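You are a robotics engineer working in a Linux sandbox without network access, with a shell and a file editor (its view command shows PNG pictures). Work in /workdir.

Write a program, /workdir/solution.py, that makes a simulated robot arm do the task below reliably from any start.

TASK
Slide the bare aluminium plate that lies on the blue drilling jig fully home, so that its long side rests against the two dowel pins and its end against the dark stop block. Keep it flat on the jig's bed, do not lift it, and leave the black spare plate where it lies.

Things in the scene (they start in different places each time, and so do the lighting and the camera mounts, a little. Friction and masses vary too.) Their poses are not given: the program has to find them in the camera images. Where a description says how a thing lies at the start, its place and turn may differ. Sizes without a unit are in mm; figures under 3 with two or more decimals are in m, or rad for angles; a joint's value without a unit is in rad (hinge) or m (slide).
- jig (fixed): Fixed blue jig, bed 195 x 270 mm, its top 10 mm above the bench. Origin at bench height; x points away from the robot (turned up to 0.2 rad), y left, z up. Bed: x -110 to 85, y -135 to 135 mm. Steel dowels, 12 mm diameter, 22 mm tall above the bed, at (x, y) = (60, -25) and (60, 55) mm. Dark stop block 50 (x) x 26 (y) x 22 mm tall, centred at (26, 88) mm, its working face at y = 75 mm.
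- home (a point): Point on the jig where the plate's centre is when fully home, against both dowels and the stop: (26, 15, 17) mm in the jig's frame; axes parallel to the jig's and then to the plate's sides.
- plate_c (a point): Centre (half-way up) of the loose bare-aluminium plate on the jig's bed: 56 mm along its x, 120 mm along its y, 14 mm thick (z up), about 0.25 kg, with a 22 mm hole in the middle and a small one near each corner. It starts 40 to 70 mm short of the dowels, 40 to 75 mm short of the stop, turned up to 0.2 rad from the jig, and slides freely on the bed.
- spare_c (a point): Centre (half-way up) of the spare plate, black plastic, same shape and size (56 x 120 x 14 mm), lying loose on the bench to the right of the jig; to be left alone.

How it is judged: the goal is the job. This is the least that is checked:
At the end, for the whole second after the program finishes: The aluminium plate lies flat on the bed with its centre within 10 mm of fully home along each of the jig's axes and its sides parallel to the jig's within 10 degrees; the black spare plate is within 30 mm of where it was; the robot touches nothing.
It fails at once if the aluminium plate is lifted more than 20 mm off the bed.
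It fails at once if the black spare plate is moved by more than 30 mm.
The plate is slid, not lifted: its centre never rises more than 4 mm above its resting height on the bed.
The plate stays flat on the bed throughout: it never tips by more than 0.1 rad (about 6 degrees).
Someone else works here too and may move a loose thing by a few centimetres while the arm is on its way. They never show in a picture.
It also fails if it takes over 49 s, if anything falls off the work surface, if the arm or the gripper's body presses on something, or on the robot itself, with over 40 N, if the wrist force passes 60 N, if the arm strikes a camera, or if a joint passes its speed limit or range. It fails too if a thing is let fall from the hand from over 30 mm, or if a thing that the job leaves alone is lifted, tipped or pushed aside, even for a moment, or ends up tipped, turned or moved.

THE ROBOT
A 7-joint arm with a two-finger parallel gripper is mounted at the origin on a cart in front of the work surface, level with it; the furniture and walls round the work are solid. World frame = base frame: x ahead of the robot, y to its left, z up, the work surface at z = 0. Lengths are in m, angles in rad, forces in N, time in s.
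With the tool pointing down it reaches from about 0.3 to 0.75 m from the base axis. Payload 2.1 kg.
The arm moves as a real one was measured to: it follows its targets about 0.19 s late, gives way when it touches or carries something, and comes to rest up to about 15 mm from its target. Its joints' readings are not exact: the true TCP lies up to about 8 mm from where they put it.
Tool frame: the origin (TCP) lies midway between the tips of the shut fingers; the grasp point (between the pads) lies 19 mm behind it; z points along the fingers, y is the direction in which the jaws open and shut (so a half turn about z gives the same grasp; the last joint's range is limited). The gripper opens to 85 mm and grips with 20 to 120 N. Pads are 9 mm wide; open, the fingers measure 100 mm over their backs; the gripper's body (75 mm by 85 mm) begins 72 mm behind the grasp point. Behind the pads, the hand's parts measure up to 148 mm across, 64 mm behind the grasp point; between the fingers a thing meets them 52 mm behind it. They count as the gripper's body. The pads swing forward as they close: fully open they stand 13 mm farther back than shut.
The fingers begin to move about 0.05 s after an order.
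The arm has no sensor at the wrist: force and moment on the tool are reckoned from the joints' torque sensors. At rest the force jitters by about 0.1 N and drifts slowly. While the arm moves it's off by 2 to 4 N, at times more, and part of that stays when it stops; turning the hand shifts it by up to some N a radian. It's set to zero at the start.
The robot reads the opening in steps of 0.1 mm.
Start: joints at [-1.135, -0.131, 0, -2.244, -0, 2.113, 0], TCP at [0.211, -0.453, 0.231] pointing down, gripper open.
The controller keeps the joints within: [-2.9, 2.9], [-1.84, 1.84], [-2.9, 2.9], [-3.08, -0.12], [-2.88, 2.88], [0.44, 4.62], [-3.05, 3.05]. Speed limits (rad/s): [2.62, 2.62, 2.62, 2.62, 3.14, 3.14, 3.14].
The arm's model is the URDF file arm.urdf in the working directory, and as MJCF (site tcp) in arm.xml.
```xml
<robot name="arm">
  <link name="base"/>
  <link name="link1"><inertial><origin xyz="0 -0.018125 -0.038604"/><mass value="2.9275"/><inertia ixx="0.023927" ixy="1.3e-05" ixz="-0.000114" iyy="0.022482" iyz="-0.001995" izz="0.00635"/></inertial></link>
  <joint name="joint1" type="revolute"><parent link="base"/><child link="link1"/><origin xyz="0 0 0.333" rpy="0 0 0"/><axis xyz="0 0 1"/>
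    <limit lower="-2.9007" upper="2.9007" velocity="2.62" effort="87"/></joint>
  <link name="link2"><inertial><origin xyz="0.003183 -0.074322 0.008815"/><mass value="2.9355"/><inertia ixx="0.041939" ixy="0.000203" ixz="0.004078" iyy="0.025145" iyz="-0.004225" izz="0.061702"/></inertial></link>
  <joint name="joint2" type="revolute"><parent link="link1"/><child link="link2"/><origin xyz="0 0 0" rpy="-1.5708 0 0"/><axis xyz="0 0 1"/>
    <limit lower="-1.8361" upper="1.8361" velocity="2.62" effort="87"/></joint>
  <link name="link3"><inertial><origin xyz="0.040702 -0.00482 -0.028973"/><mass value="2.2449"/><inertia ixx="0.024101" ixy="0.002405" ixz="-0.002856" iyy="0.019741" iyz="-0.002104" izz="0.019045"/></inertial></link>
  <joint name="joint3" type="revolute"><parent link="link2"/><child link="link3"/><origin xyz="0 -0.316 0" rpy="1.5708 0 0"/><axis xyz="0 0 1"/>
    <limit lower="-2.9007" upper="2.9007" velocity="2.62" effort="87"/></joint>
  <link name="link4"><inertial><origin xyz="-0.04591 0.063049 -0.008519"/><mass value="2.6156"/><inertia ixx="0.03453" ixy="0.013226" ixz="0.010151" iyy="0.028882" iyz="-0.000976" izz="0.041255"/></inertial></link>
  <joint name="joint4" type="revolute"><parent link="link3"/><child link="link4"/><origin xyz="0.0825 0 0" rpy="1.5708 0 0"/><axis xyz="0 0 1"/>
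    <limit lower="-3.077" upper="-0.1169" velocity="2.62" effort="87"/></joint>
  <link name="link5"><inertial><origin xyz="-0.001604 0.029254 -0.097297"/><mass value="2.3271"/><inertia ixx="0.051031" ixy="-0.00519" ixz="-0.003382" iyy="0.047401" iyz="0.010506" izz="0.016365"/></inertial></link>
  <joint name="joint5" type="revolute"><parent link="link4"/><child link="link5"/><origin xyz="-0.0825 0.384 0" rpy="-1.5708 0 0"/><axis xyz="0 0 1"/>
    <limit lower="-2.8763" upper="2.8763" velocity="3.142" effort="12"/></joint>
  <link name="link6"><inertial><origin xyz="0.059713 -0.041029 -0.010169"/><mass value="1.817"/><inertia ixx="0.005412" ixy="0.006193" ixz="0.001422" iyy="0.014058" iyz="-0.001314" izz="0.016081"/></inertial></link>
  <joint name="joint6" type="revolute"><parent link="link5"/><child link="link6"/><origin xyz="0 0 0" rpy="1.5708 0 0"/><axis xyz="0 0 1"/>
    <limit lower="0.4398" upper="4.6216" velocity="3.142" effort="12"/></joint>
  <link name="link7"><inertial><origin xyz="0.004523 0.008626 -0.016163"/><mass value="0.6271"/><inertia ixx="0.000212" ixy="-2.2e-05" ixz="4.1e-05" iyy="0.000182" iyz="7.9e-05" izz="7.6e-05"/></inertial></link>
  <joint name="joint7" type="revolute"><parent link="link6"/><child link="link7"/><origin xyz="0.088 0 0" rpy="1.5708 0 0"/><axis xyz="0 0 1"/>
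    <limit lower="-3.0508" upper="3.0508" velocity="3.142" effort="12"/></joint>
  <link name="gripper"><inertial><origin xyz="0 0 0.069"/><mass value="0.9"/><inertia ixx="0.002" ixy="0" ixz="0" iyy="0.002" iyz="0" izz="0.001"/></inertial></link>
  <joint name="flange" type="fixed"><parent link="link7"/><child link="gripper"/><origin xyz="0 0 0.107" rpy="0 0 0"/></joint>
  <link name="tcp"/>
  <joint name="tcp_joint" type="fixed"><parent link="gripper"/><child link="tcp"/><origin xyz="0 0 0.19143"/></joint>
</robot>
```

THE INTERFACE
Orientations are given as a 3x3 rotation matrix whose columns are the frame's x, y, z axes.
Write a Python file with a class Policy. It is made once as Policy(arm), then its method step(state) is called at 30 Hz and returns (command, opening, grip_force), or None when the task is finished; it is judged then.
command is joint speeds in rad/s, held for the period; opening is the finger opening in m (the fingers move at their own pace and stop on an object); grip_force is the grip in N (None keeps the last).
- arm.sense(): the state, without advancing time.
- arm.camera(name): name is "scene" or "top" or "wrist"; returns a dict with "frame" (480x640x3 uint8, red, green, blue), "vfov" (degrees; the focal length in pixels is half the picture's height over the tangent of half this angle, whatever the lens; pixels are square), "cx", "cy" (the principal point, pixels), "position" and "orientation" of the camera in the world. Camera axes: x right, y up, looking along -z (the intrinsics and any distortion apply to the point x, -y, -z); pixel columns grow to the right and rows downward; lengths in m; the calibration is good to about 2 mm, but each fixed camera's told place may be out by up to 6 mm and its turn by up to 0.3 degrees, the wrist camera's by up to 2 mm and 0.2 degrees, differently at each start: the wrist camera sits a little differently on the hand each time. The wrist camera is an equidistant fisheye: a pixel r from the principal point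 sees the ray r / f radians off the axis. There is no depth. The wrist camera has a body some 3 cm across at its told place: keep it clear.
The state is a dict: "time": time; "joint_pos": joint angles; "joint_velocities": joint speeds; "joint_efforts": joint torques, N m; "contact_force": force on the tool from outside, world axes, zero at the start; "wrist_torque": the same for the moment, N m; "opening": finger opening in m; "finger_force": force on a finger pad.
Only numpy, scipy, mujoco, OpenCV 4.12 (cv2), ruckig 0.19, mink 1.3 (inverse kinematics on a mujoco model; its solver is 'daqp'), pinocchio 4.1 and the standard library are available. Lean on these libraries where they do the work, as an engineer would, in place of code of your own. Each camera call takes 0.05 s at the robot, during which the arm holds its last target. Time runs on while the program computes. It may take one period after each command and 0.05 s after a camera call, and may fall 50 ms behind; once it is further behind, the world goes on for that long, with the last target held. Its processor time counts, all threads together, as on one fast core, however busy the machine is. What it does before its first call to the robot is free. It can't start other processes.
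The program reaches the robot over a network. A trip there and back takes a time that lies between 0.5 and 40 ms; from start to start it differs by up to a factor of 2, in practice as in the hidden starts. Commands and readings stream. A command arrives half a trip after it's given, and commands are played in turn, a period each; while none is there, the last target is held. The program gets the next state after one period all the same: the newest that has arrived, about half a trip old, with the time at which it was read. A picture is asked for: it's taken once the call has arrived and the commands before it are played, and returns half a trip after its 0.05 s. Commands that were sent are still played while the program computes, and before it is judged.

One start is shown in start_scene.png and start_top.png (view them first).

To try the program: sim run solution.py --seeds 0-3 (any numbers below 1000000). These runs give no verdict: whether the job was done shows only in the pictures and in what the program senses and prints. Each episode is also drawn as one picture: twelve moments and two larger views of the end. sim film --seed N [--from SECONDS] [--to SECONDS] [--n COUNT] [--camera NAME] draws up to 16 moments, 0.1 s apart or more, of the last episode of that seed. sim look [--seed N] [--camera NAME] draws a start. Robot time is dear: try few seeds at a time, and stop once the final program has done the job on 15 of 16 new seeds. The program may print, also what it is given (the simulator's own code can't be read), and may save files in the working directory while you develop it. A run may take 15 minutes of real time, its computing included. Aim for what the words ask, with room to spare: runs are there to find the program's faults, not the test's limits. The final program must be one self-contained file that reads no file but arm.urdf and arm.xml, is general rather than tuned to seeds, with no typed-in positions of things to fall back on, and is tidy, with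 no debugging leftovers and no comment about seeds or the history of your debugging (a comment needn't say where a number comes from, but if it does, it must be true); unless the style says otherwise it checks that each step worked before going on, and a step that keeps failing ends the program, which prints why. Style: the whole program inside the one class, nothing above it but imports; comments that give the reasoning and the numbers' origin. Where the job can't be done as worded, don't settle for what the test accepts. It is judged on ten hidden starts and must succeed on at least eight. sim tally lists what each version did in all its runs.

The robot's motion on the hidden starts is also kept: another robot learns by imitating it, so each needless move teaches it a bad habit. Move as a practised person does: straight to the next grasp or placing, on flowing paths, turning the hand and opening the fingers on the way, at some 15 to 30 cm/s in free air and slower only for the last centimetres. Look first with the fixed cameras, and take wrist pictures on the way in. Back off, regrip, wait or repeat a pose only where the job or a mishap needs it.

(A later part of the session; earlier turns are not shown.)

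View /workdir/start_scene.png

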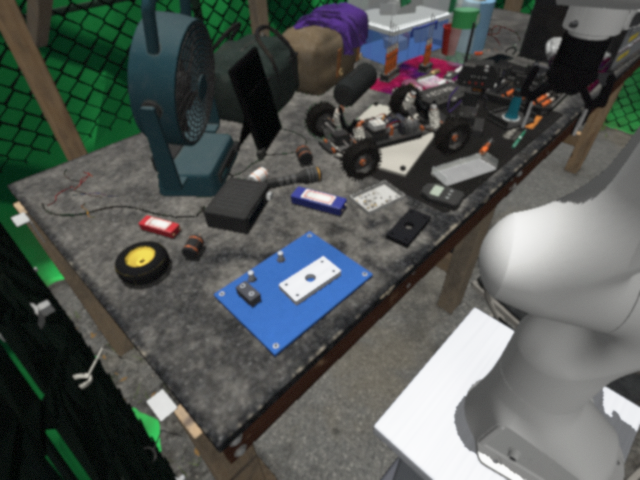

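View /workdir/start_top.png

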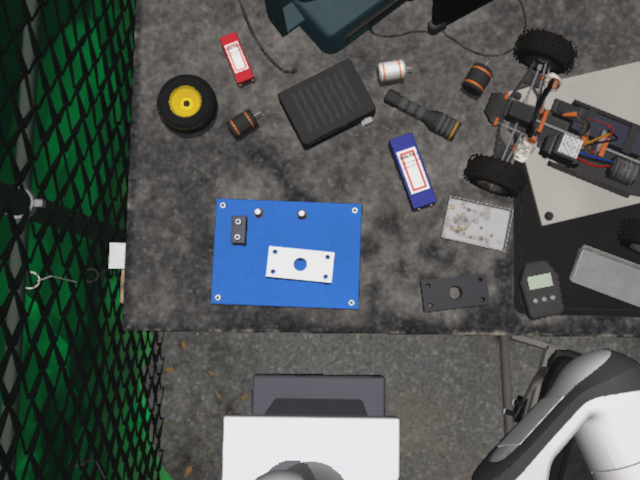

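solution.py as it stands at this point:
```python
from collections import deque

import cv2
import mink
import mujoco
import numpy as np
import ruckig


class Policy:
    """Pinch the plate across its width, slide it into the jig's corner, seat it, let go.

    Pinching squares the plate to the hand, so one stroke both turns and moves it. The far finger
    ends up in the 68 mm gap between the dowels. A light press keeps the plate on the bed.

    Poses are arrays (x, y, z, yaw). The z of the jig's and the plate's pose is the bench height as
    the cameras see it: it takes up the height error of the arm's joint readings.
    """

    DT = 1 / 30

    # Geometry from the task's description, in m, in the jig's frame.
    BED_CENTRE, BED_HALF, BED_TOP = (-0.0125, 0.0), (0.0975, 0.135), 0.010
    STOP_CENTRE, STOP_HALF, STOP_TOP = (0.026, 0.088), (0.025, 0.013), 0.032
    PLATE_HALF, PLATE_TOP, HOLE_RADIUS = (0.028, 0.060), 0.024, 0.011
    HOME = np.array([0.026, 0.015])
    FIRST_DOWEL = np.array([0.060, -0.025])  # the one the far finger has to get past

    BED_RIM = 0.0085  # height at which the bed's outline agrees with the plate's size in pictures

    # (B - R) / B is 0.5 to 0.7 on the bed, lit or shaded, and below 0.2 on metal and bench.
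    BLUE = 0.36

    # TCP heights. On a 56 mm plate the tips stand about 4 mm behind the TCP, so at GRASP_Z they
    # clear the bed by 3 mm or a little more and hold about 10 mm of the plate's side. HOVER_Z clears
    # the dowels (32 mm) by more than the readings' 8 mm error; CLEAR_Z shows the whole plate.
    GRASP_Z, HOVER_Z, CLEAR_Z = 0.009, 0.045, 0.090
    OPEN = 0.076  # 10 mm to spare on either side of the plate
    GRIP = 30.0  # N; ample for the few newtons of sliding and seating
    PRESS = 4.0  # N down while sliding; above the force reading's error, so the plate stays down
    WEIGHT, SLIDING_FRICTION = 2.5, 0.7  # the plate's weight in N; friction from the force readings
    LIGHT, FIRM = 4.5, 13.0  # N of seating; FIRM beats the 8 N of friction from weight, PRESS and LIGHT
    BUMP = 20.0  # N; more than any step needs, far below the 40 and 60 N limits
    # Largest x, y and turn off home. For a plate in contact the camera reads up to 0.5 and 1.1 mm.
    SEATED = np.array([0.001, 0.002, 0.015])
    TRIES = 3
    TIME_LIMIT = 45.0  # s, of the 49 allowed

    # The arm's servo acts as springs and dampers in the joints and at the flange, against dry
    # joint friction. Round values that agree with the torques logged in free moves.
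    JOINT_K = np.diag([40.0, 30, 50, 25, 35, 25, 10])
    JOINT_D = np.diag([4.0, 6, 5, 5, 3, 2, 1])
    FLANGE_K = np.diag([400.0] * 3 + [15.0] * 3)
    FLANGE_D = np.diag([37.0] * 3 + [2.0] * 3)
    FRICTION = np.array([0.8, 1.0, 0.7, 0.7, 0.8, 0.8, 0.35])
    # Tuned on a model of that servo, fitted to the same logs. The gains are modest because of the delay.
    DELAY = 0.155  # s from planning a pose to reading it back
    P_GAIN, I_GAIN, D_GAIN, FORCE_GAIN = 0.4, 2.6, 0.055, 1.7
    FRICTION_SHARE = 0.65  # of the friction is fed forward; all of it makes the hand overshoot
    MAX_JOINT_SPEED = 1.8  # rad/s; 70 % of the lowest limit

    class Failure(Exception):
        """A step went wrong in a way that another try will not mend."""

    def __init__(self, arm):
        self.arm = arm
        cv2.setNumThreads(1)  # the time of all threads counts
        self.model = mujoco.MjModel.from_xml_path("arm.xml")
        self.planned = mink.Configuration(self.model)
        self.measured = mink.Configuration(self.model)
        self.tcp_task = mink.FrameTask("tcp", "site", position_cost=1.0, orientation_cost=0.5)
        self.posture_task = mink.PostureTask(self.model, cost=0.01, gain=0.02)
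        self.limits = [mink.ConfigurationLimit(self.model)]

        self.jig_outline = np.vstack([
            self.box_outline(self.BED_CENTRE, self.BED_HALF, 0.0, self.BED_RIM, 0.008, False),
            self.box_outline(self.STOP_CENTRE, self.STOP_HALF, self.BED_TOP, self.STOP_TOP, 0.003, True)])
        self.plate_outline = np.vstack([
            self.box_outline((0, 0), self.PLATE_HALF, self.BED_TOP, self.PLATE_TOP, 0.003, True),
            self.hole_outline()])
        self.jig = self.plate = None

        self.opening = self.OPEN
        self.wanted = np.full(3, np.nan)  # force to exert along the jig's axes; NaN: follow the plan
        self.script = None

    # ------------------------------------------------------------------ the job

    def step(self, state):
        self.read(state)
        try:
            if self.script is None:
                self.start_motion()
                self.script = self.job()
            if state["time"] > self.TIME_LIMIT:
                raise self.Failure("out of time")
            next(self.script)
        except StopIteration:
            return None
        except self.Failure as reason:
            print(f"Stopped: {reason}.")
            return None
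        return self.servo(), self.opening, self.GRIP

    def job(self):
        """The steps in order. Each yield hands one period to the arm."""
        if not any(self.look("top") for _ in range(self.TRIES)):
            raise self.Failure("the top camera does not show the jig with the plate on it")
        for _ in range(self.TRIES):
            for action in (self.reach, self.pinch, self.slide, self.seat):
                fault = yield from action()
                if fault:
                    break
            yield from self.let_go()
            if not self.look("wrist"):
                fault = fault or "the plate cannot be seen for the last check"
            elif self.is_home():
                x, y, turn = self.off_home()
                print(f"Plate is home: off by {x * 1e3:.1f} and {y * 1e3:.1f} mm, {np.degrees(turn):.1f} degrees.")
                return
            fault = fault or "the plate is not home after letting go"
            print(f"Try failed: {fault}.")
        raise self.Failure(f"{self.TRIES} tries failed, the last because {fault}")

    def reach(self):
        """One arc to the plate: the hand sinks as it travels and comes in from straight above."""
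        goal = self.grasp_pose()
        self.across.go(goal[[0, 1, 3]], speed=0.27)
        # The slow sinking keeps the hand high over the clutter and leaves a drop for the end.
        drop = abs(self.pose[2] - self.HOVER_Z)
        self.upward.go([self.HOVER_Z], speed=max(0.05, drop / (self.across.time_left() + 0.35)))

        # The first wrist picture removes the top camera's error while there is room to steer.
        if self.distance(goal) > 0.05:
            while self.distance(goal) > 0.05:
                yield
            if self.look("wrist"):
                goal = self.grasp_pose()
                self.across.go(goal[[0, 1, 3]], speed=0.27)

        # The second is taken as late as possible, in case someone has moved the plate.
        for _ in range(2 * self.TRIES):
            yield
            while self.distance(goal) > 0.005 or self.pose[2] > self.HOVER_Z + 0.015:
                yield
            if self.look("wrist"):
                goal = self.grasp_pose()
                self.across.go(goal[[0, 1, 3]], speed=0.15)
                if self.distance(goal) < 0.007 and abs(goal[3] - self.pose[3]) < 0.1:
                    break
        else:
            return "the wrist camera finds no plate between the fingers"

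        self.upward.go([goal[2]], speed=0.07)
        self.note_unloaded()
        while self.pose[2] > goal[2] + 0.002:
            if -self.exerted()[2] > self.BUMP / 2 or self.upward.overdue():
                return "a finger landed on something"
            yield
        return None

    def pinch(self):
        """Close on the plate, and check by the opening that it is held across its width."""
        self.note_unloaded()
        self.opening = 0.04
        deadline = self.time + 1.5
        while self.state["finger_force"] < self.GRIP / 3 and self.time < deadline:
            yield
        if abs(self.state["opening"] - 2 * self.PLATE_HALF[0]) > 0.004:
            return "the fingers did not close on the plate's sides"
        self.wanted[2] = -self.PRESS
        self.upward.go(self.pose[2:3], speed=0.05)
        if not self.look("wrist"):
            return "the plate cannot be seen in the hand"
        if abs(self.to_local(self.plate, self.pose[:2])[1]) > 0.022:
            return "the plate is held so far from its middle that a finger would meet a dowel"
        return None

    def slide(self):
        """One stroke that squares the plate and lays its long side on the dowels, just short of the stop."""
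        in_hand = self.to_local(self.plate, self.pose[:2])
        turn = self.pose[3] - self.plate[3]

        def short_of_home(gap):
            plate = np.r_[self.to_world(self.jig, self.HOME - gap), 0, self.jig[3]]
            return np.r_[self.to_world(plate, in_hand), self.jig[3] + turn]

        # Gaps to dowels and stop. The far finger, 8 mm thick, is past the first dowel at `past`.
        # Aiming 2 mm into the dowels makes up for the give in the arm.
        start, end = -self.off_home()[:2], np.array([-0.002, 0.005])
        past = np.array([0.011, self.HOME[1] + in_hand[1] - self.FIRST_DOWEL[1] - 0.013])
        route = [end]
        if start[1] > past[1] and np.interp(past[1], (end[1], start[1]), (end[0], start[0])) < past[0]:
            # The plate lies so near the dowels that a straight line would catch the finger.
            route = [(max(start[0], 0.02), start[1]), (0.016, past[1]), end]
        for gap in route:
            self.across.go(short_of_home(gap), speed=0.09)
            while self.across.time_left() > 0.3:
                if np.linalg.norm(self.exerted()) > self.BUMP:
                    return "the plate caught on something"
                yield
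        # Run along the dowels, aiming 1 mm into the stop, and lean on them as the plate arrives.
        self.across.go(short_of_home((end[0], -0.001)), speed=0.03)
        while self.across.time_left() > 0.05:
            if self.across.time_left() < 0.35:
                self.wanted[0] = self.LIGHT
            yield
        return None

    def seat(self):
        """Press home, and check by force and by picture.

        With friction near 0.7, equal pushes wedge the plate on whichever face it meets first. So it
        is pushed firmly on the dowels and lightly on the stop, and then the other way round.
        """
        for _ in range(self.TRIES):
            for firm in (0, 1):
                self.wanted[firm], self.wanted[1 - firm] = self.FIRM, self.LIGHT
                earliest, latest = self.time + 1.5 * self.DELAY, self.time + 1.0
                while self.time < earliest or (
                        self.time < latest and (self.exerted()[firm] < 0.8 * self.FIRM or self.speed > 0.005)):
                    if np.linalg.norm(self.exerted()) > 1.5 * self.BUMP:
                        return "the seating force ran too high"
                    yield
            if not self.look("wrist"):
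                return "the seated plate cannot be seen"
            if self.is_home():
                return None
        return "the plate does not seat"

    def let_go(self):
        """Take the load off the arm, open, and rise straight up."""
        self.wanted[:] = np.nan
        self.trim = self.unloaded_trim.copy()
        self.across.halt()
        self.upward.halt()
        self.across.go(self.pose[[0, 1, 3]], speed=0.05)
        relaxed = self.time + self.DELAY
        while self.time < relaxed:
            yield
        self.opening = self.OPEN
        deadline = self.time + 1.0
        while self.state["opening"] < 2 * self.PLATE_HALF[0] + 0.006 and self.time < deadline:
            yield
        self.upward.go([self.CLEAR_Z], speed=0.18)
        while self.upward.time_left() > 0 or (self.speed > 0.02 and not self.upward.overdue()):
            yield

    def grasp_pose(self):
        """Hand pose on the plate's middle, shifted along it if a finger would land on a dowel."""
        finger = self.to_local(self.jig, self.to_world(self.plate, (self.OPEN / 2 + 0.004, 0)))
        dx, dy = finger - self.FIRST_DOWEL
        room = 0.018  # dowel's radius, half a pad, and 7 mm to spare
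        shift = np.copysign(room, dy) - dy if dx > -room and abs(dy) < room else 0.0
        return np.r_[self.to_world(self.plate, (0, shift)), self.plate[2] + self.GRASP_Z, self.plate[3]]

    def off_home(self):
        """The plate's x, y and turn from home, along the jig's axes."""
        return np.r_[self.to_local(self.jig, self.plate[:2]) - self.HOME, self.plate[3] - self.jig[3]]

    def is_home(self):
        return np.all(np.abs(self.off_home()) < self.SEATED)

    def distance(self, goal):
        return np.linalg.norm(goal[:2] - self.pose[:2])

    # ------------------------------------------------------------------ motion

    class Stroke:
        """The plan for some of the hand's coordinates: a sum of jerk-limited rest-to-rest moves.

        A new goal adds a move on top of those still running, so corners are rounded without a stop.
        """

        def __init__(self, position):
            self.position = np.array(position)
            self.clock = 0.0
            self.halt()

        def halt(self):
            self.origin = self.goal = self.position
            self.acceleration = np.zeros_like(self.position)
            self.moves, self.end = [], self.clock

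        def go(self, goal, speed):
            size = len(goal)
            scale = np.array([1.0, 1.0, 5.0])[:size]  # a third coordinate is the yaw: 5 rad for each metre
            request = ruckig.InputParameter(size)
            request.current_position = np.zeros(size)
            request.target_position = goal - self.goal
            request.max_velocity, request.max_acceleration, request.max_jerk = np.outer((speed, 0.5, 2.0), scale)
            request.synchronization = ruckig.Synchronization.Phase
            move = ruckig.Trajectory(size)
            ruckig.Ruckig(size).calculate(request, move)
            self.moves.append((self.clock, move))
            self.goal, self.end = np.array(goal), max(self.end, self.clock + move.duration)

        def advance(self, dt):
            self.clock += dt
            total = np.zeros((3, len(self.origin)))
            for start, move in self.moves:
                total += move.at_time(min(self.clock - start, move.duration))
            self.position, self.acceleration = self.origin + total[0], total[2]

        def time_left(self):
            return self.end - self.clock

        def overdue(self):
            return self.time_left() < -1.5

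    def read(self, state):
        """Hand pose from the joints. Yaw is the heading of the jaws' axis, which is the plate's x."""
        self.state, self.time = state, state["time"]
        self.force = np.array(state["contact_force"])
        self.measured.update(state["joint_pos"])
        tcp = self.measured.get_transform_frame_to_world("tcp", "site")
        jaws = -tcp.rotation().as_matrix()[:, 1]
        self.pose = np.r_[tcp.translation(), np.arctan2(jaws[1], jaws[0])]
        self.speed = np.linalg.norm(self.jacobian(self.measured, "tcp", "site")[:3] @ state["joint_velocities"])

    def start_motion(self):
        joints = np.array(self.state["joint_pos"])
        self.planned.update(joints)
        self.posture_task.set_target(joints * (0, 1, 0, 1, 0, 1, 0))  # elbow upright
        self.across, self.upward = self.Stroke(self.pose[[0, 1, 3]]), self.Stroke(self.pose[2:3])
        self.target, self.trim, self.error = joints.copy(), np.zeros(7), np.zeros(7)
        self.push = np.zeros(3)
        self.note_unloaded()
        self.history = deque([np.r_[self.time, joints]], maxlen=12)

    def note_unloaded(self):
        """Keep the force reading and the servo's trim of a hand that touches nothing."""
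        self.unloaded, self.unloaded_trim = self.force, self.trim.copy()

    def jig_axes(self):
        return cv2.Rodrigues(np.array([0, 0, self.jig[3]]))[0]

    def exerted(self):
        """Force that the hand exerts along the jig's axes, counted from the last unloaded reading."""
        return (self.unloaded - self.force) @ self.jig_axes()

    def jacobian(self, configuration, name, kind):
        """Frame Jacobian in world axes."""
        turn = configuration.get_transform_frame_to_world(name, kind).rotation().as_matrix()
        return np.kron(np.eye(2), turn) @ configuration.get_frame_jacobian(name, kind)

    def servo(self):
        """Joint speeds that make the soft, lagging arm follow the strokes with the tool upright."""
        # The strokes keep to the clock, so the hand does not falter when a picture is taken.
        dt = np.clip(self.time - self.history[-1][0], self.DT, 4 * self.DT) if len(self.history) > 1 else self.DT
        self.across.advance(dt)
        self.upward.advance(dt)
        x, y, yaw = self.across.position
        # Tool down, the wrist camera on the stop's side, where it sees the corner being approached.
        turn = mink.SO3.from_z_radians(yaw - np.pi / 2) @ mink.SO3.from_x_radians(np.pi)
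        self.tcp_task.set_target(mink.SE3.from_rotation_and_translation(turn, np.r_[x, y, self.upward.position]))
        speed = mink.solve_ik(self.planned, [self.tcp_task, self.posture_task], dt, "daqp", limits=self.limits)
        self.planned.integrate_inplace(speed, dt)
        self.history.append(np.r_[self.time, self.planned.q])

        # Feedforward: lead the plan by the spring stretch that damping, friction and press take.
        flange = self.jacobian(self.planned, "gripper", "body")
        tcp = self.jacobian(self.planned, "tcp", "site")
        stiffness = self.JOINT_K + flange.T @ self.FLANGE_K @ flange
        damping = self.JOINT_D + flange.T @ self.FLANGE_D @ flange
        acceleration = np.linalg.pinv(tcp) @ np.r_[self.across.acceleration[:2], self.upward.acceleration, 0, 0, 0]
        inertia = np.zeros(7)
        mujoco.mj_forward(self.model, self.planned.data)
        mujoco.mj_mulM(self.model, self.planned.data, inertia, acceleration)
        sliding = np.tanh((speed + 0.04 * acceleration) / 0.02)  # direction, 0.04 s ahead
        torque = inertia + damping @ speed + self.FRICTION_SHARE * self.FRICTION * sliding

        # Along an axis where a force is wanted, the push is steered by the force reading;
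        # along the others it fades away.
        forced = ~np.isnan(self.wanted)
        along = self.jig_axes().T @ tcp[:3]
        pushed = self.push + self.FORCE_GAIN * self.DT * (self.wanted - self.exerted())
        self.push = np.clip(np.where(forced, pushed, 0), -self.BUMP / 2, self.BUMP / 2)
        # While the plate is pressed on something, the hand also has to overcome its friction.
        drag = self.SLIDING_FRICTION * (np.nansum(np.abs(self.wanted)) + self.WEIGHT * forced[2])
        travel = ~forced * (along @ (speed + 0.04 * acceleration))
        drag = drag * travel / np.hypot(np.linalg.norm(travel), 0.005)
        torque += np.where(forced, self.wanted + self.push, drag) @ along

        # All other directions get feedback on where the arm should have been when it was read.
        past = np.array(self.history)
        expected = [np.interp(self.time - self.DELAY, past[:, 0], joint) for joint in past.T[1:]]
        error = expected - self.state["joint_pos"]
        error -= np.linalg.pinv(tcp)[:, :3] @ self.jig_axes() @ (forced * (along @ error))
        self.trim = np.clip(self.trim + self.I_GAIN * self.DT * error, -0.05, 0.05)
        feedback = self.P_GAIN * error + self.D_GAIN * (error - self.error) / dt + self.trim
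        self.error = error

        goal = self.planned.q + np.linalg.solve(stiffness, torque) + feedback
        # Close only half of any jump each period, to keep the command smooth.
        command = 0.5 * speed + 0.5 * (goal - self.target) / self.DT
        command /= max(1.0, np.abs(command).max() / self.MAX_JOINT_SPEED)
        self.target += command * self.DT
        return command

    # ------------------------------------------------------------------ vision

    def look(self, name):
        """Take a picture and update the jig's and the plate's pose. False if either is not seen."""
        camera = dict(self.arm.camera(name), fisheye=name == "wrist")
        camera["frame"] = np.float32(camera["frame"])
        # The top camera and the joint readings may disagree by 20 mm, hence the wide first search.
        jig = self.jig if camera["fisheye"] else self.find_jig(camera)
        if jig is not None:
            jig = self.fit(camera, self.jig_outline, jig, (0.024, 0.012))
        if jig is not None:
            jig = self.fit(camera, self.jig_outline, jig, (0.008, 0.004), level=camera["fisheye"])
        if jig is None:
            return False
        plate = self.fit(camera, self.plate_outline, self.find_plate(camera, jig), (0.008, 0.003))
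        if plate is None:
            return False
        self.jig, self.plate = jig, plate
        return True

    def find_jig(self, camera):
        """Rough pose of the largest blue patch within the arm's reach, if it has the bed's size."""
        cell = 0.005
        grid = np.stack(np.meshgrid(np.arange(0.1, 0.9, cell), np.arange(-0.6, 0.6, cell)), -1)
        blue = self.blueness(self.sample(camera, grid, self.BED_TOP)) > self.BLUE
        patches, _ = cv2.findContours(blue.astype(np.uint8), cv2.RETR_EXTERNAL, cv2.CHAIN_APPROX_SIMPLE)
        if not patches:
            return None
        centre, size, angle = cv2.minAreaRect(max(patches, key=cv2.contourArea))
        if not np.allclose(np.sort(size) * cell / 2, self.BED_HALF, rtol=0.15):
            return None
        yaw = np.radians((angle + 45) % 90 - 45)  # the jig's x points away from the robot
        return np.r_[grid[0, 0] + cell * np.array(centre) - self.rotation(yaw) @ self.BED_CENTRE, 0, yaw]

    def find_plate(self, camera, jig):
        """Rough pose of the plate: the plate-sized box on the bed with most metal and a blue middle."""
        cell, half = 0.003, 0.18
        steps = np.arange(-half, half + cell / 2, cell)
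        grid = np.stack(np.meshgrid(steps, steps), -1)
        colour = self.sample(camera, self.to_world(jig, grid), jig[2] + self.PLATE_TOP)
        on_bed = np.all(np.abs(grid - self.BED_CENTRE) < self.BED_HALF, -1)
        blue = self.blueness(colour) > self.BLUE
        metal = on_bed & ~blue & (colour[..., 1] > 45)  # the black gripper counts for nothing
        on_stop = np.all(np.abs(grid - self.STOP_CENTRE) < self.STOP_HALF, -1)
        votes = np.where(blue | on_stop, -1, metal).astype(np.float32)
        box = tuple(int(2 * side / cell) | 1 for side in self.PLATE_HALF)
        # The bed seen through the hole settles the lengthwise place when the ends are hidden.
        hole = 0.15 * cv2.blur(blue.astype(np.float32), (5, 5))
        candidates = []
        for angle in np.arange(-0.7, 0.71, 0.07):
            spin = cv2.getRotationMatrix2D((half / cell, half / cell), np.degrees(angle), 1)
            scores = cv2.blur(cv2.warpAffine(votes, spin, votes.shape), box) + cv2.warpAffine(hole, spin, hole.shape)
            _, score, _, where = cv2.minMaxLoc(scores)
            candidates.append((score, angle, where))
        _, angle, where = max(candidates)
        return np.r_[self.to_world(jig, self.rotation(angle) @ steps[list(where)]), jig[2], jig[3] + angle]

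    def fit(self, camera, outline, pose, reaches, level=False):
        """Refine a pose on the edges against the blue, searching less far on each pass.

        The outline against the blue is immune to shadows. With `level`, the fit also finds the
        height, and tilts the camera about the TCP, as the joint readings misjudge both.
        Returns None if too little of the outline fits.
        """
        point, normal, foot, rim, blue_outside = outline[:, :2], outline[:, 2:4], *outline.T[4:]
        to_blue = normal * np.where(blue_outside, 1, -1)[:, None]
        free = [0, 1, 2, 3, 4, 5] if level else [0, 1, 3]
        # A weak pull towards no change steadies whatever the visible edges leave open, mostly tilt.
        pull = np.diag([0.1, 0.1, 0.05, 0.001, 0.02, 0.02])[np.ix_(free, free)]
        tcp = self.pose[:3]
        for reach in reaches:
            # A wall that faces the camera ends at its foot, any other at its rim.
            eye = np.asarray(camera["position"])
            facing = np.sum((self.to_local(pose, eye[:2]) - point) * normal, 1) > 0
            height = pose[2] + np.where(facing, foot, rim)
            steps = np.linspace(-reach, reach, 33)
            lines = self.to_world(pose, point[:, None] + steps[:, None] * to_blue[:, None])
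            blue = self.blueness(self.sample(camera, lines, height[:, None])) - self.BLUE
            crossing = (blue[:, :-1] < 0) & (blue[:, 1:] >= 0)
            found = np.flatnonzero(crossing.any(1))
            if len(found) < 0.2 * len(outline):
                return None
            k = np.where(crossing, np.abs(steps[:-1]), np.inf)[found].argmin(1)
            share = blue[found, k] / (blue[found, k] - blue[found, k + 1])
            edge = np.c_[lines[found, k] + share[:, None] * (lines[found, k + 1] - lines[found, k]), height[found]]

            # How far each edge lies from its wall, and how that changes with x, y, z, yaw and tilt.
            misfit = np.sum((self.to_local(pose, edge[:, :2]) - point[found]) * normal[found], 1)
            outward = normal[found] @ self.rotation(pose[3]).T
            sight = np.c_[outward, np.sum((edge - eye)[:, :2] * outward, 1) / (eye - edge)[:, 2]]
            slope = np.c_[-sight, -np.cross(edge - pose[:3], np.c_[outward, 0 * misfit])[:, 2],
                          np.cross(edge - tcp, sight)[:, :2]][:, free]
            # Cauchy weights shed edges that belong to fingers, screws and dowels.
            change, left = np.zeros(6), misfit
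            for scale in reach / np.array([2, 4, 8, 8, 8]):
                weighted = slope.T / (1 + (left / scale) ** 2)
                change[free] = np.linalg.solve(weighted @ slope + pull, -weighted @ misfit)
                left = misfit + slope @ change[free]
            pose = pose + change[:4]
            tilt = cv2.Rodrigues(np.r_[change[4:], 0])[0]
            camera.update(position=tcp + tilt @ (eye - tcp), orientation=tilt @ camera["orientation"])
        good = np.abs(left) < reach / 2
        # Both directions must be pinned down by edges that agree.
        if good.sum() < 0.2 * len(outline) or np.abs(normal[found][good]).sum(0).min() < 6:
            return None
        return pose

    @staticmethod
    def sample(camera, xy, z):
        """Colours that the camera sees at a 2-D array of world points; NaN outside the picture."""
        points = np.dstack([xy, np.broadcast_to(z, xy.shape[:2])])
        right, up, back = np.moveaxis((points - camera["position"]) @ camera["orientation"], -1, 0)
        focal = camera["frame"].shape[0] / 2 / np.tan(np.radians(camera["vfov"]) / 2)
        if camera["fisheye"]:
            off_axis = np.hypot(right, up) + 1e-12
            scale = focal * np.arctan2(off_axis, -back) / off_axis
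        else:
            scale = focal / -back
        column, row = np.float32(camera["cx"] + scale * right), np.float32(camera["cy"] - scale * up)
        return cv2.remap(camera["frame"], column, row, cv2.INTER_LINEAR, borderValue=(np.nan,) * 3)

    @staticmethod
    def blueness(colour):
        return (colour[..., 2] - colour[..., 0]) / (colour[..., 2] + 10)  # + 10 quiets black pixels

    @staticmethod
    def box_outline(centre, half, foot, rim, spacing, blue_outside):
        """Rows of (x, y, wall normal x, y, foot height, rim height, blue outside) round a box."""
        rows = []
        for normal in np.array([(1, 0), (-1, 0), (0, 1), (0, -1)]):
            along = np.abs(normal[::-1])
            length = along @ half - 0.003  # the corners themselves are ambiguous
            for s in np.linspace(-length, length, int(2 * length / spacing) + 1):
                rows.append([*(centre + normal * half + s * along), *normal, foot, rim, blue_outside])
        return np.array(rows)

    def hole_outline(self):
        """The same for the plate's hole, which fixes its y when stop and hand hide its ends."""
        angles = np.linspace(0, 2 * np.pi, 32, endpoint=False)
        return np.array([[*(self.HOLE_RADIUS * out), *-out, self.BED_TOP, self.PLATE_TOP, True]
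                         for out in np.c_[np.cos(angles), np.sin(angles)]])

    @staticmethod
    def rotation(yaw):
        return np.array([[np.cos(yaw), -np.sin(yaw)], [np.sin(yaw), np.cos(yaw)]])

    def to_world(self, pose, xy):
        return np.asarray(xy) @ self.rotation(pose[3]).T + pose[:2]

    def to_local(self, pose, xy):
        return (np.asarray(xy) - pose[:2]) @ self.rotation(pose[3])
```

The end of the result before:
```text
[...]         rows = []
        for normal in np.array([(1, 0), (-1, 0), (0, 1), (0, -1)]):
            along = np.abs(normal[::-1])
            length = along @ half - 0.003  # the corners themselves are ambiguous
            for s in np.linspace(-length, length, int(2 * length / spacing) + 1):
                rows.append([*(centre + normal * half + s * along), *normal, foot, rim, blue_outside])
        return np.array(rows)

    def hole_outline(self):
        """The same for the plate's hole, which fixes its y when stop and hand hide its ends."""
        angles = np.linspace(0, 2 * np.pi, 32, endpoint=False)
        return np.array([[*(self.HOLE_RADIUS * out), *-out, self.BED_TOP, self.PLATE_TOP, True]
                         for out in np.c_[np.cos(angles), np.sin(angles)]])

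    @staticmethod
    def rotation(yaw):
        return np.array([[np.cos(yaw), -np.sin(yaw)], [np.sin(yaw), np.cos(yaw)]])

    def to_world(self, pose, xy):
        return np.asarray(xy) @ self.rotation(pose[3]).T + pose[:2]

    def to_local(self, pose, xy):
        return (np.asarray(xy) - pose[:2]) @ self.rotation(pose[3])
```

```bash
cd /workdir; python - <<'E'
s=open('solution.py').read()
def rep(a,b):
    global s
    assert s.count(a)==1,a
    s=s.replace(a,b)
rep("""        # Along an axis where a force is wanted, the push is steered by the force reading;
        # along the others it fades away.
""","""        # Along an axis where a force is wanted, the force reading steers an extra push.
""")
rep("Round values that agree with the torques logged in free moves.","Round values with which a model roughly reproduces logged free moves.")
rep("# Tuned on a model of that servo, fitted to the same logs. The gains","# Tuned on that model. The gains")
rep("is 0.5 to 0.7 on the bed, lit or shaded, and below 0.2 on metal and bench.","is about 0.6 on the bed, lit or shaded, and near 0 on metal and bench.")
rep("N down while sliding; above the force reading's error, so the plate stays down","N down while sliding; with the plate's weight, more than the force reading's error")
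rep("that damping, friction and press take","that inertia, damping and friction take")
rep("""        # Gaps to dowels and stop. The far finger, 8 mm thick, is past the first dowel at `past`.
        # Aiming 2 mm into the dowels makes up for the give in the arm.
""","""        # Places are gaps to dowels and stop. Aiming 2 mm into the dowels makes up for the arm's give.
        # The far finger, 8 mm thick, needs an 11 mm gap until it is 13 mm past the first dowel.
""")
rep("""        # The strokes keep to the clock, so the hand does not falter when a picture is taken.
""","""        # The strokes keep to the clock, so they make up for the pause that a picture takes.
""")
open('solution.py','w').write(s)
E
sim run solution.py --seeds 100-107
```

```text
seed 100: ran (8.72 s, 0.42 s of it while the program computed)
  peaks (forces smoothed over 0.04 s; joint_speed as a share of its limit): {'wrist_N': 15.81, 'joint_speed': 0.31}
  printed:
    Plate is home: off by -0.4 and -0.6 mm, -0.0 degrees.
seed 101: ran (9.26 s, 0.45 s of it while the program computed)
  peaks (forces smoothed over 0.04 s; joint_speed as a share of its limit): {'wrist_N': 15.98, 'joint_speed': 0.33}
  printed:
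    Plate is home: off by -0.4 and -0.8 mm, -0.1 degrees.
seed 102: ran (8.8 s, 0.12 s of it while the program computed)
  peaks (forces smoothed over 0.04 s; joint_speed as a share of its limit): {'wrist_N': 16.7, 'joint_speed': 0.33}
  printed:
    Plate is home: off by -0.4 and -0.6 mm, -0.0 degrees.
seed 103: ran (8.64 s)
  peaks (forces smoothed over 0.04 s; joint_speed as a share of its limit): {'wrist_N': 15.95, 'joint_speed': 0.26}
  printed:
    Plate is home: off by -0.3 and -0.1 mm, 0.0 degrees.
seed 104: ran (8.54 s)
  peaks (forces smoothed over 0.04 s; joint_speed as a share of its limit): {'wrist_N': 16.37, 'joint_speed': 0.33}
  printed:
    Plate is home: off by -0.7 and -1.1 mm, -0.1 degrees.
seed 105: ran (8.67 s)
  peaks (forces smoothed over 0.04 s; joint_speed as a share of its limit): {'wrist_N': 14.69, 'joint_speed': 0.31}
  printed:
    Plate is home: off by -0.3 and -0.6 mm, -0.1 degrees.
seed 106: ran (8.57 s, 0.33 s of it while the program computed)
  peaks (forces smoothed over 0.04 s; joint_speed as a share of its limit): {'wrist_N': 15.96, 'joint_speed': 0.34}
  printed:
    Plate is home: off by -0.5 and -0.8 mm, -0.2 degrees.
seed 107: ran (8.61 s)
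  peaks (forces smoothed over 0.04 s; joint_speed as a share of its limit): {'wrist_N': 15.37, 'joint_speed': 0.24}
  printed:
    Plate is home: off by -0.3 and -0.7 mm, -0.1 degrees.
seed 100 drawn, picture: /workdir/pics/film_39_100.png
seed 101 drawn, picture: /workdir/pics/film_39_101.png
seed 102 drawn, picture: /workdir/pics/film_39_102.png
seed 103 drawn, picture: /workdir/pics/film_39_103.png
seed 104 drawn, picture: /workdir/pics/film_39_104.png
seed 105 drawn, picture: /workdir/pics/film_39_105.png
seed 106 drawn, picture: /workdir/pics/film_39_106.png
seed 107 drawn, picture: /workdir/pics/film_39_107.png
8 run
```

```bash
cd /workdir; sim run solution.py --seeds 108-115 | grep -v drawn; python - <<'E'
import cv2,glob,numpy as np
ims=[cv2.resize(cv2.imread(sorted(glob.glob(f'pics/film_*_{s}.png'))[-1])[790:1000,190:410],None,fx=2,fy=2,interpolation=cv2.INTER_CUBIC) for s in range(100,116)]
cv2.imwrite('pics/a.png',np.vstack([np.hstack(ims[i:i+4]) for i in range(0,16,4)]))
E
```

View /workdir/pics/a.png

View /workdir/pics/film_39_104.png

```text
seed 108: ran (9.11 s, 0.33 s of it while the program computed)
  peaks (forces smoothed over 0.04 s; joint_speed as a share of its limit): {'wrist_N': 15.23, 'joint_speed': 0.28}
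  printed:
    Plate is home: off by -0.4 and -0.9 mm, -0.1 degrees.
seed 109: ran (8.64 s)
  peaks (forces smoothed over 0.04 s; joint_speed as a share of its limit): {'wrist_N': 16.67, 'joint_speed': 0.31}
  printed:
    Plate is home: off by -0.4 and -0.7 mm, -0.0 degrees.
seed 110: ran (8.68 s, 0.05 s of it while the program computed)
  peaks (forces smoothed over 0.04 s; joint_speed as a share of its limit): {'wrist_N': 15.88, 'joint_speed': 0.28}
  printed:
    Plate is home: off by -0.4 and -0.8 mm, -0.0 degrees.
seed 111: ran (8.92 s, 0.22 s of it while the program computed)
  peaks (forces smoothed over 0.04 s; joint_speed as a share of its limit): {'wrist_N': 14.85, 'joint_speed': 0.26}
  printed:
    Plate is home: off by -0.3 and -0.6 mm, -0.1 degrees.
seed 112: ran (8.67 s)
  peaks (forces smoothed over 0.04 s; joint_speed as a share of its limit): {'wrist_N': 16.98, 'joint_speed': 0.35}
  printed:
    Plate is home: off by -0.3 and -0.7 mm, -0.1 degrees.
seed 113: ran (8.47 s)
  peaks (forces smoothed over 0.04 s; joint_speed as a share of its limit): {'wrist_N': 16.44, 'joint_speed': 0.32}
  printed:
    Plate is home: off by -0.3 and -0.6 mm, -0.0 degrees.
seed 114: ran (8.21 s)
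  peaks (forces smoothed over 0.04 s; joint_speed as a share of its limit): {'wrist_N': 15.27, 'joint_speed': 0.28}
  printed:
    Plate is home: off by -0.3 and -0.6 mm, -0.1 degrees.
seed 115: ran (9.01 s)
  peaks (forces smoothed over 0.04 s; joint_speed as a share of its limit): {'wrist_N': 16.14, 'joint_speed': 0.3}
  printed:
    Plate is home: off by -0.4 and -0.8 mm, -0.1 degrees.
8 run
```

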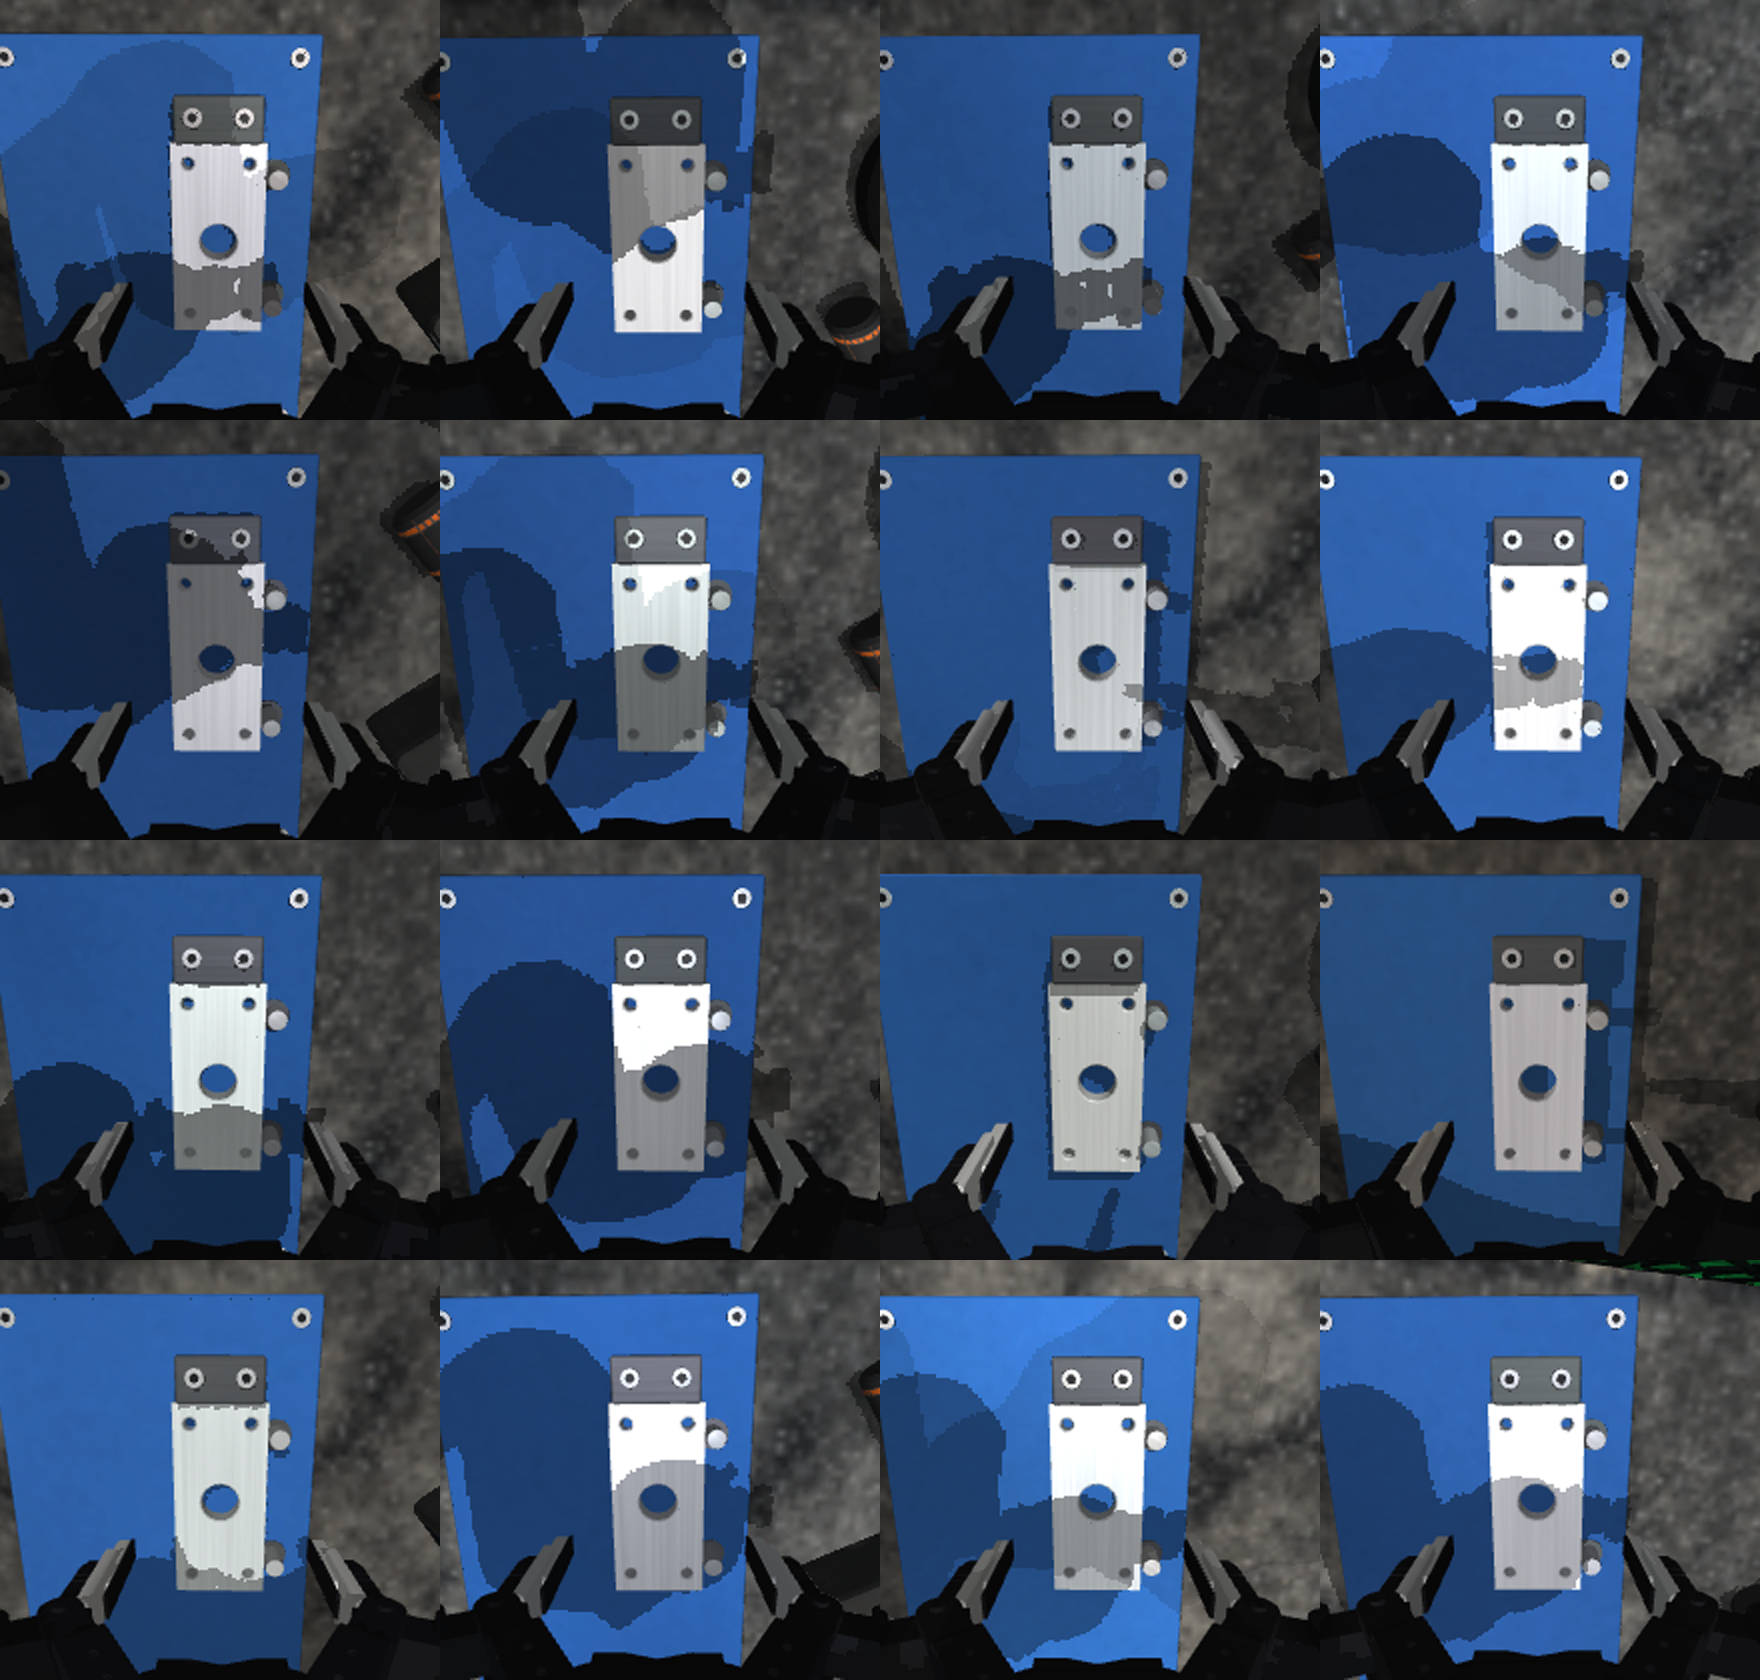

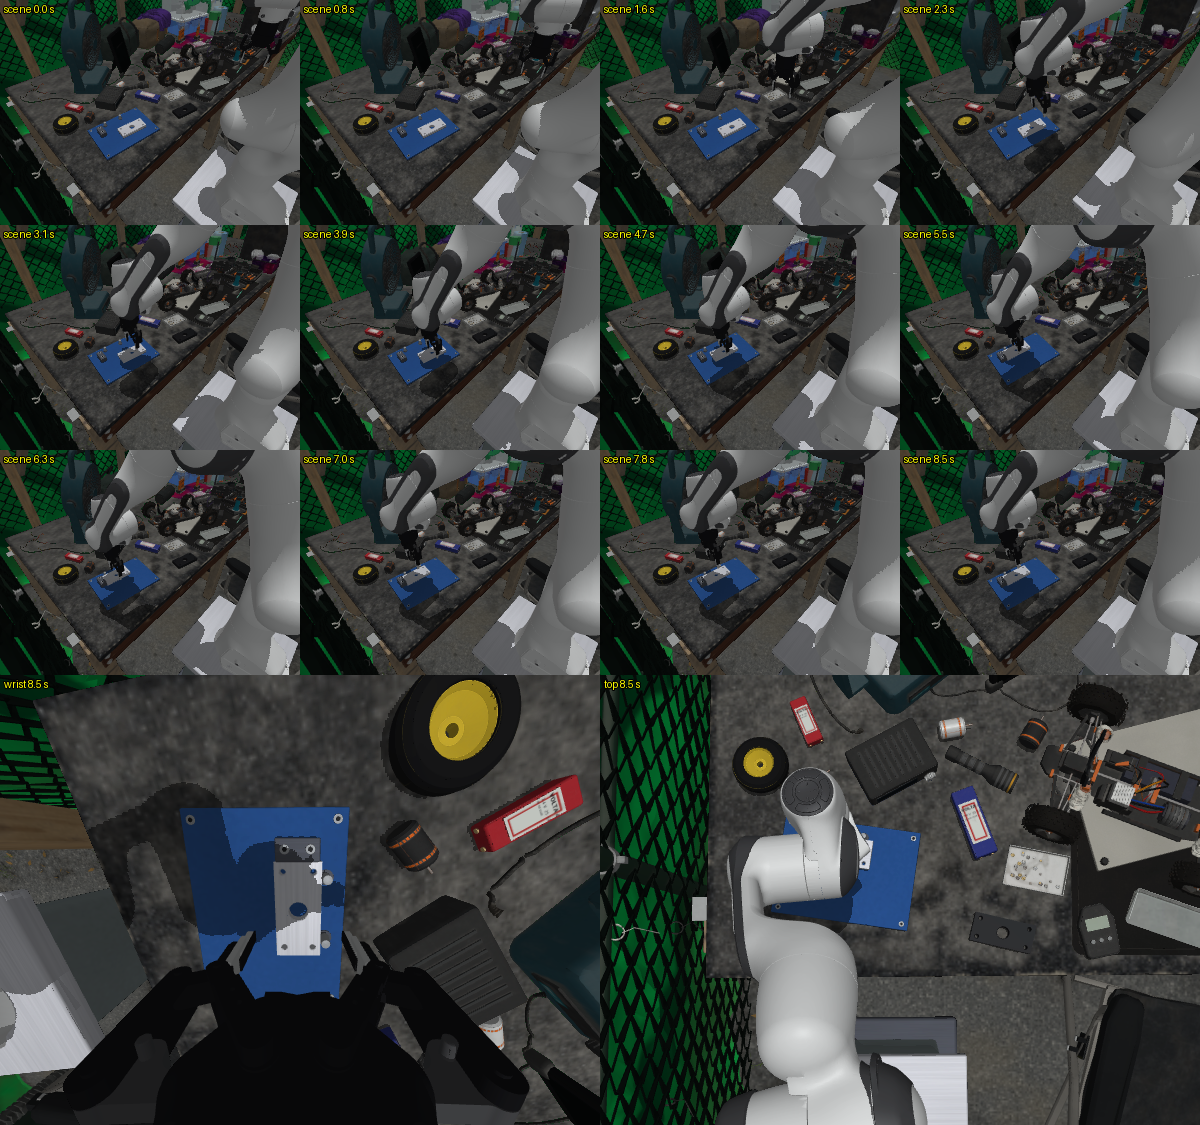

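```bash
cd /workdir; sim tally | tail -12; mkdir -p dev; mv probe*.py v*.py id*.py tv*.py z.py loc.py opt.py hard*.py dev*.py tail.py show.py data dev/; rm -rf __pycache__ MUJOCO_LOG.TXT; ls
```

```text
version 1, probe.py: 6 runs, on seeds 0-5; peak wrist force 0 N, highest fall 0 mm, largest shift of a thing to be left alone 0 mm
version 2, probe2.py: 2 runs, on seeds 0-1; peak wrist force 1 N, highest fall 0 mm, largest shift of a thing to be left alone 0 mm
version 3, dev.py: 1 runs, on seeds 0; peak wrist force 15 N, highest fall 0 mm, largest shift of a thing to be left alone 0 mm
version 4, dev.py: 2 runs, on seeds 1-2; peak wrist force 17 N, highest fall 0 mm, largest shift of a thing to be left alone 0 mm
version 5, dev.py: 2 runs, on seeds 2-3; peak wrist force 18 N, highest fall 0 mm, largest shift of a thing to be left alone 0 mm
version 6, dev.py: 6 runs, on seeds 4-9; peak wrist force 16 N, highest fall 0 mm, largest shift of a thing to be left alone 0 mm
version 7, dev.py: 6 runs, on seeds 8,10-14; peak wrist force 16 N, highest fall 0 mm, largest shift of a thing to be left alone 0 mm
version 8, dev2.py: 4 runs, on seeds 0-3; peak wrist force 17 N, highest fall 0 mm, largest shift of a thing to be left alone 0 mm
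version 9, dev2.py: 2 runs, on seeds 0-1; peak wrist force 16 N, highest fall 0 mm, largest shift of a thing to be left alone 0 mm
version 10, solution.py as it stands: 16 runs, on seeds 100-115; peak wrist force 17 N, highest fall 0 mm, largest shift of a thing to be left alone 0 mm
arm.urdf
arm.xml
dev
pics
solution.py
start_scene.png
start_top.png
```

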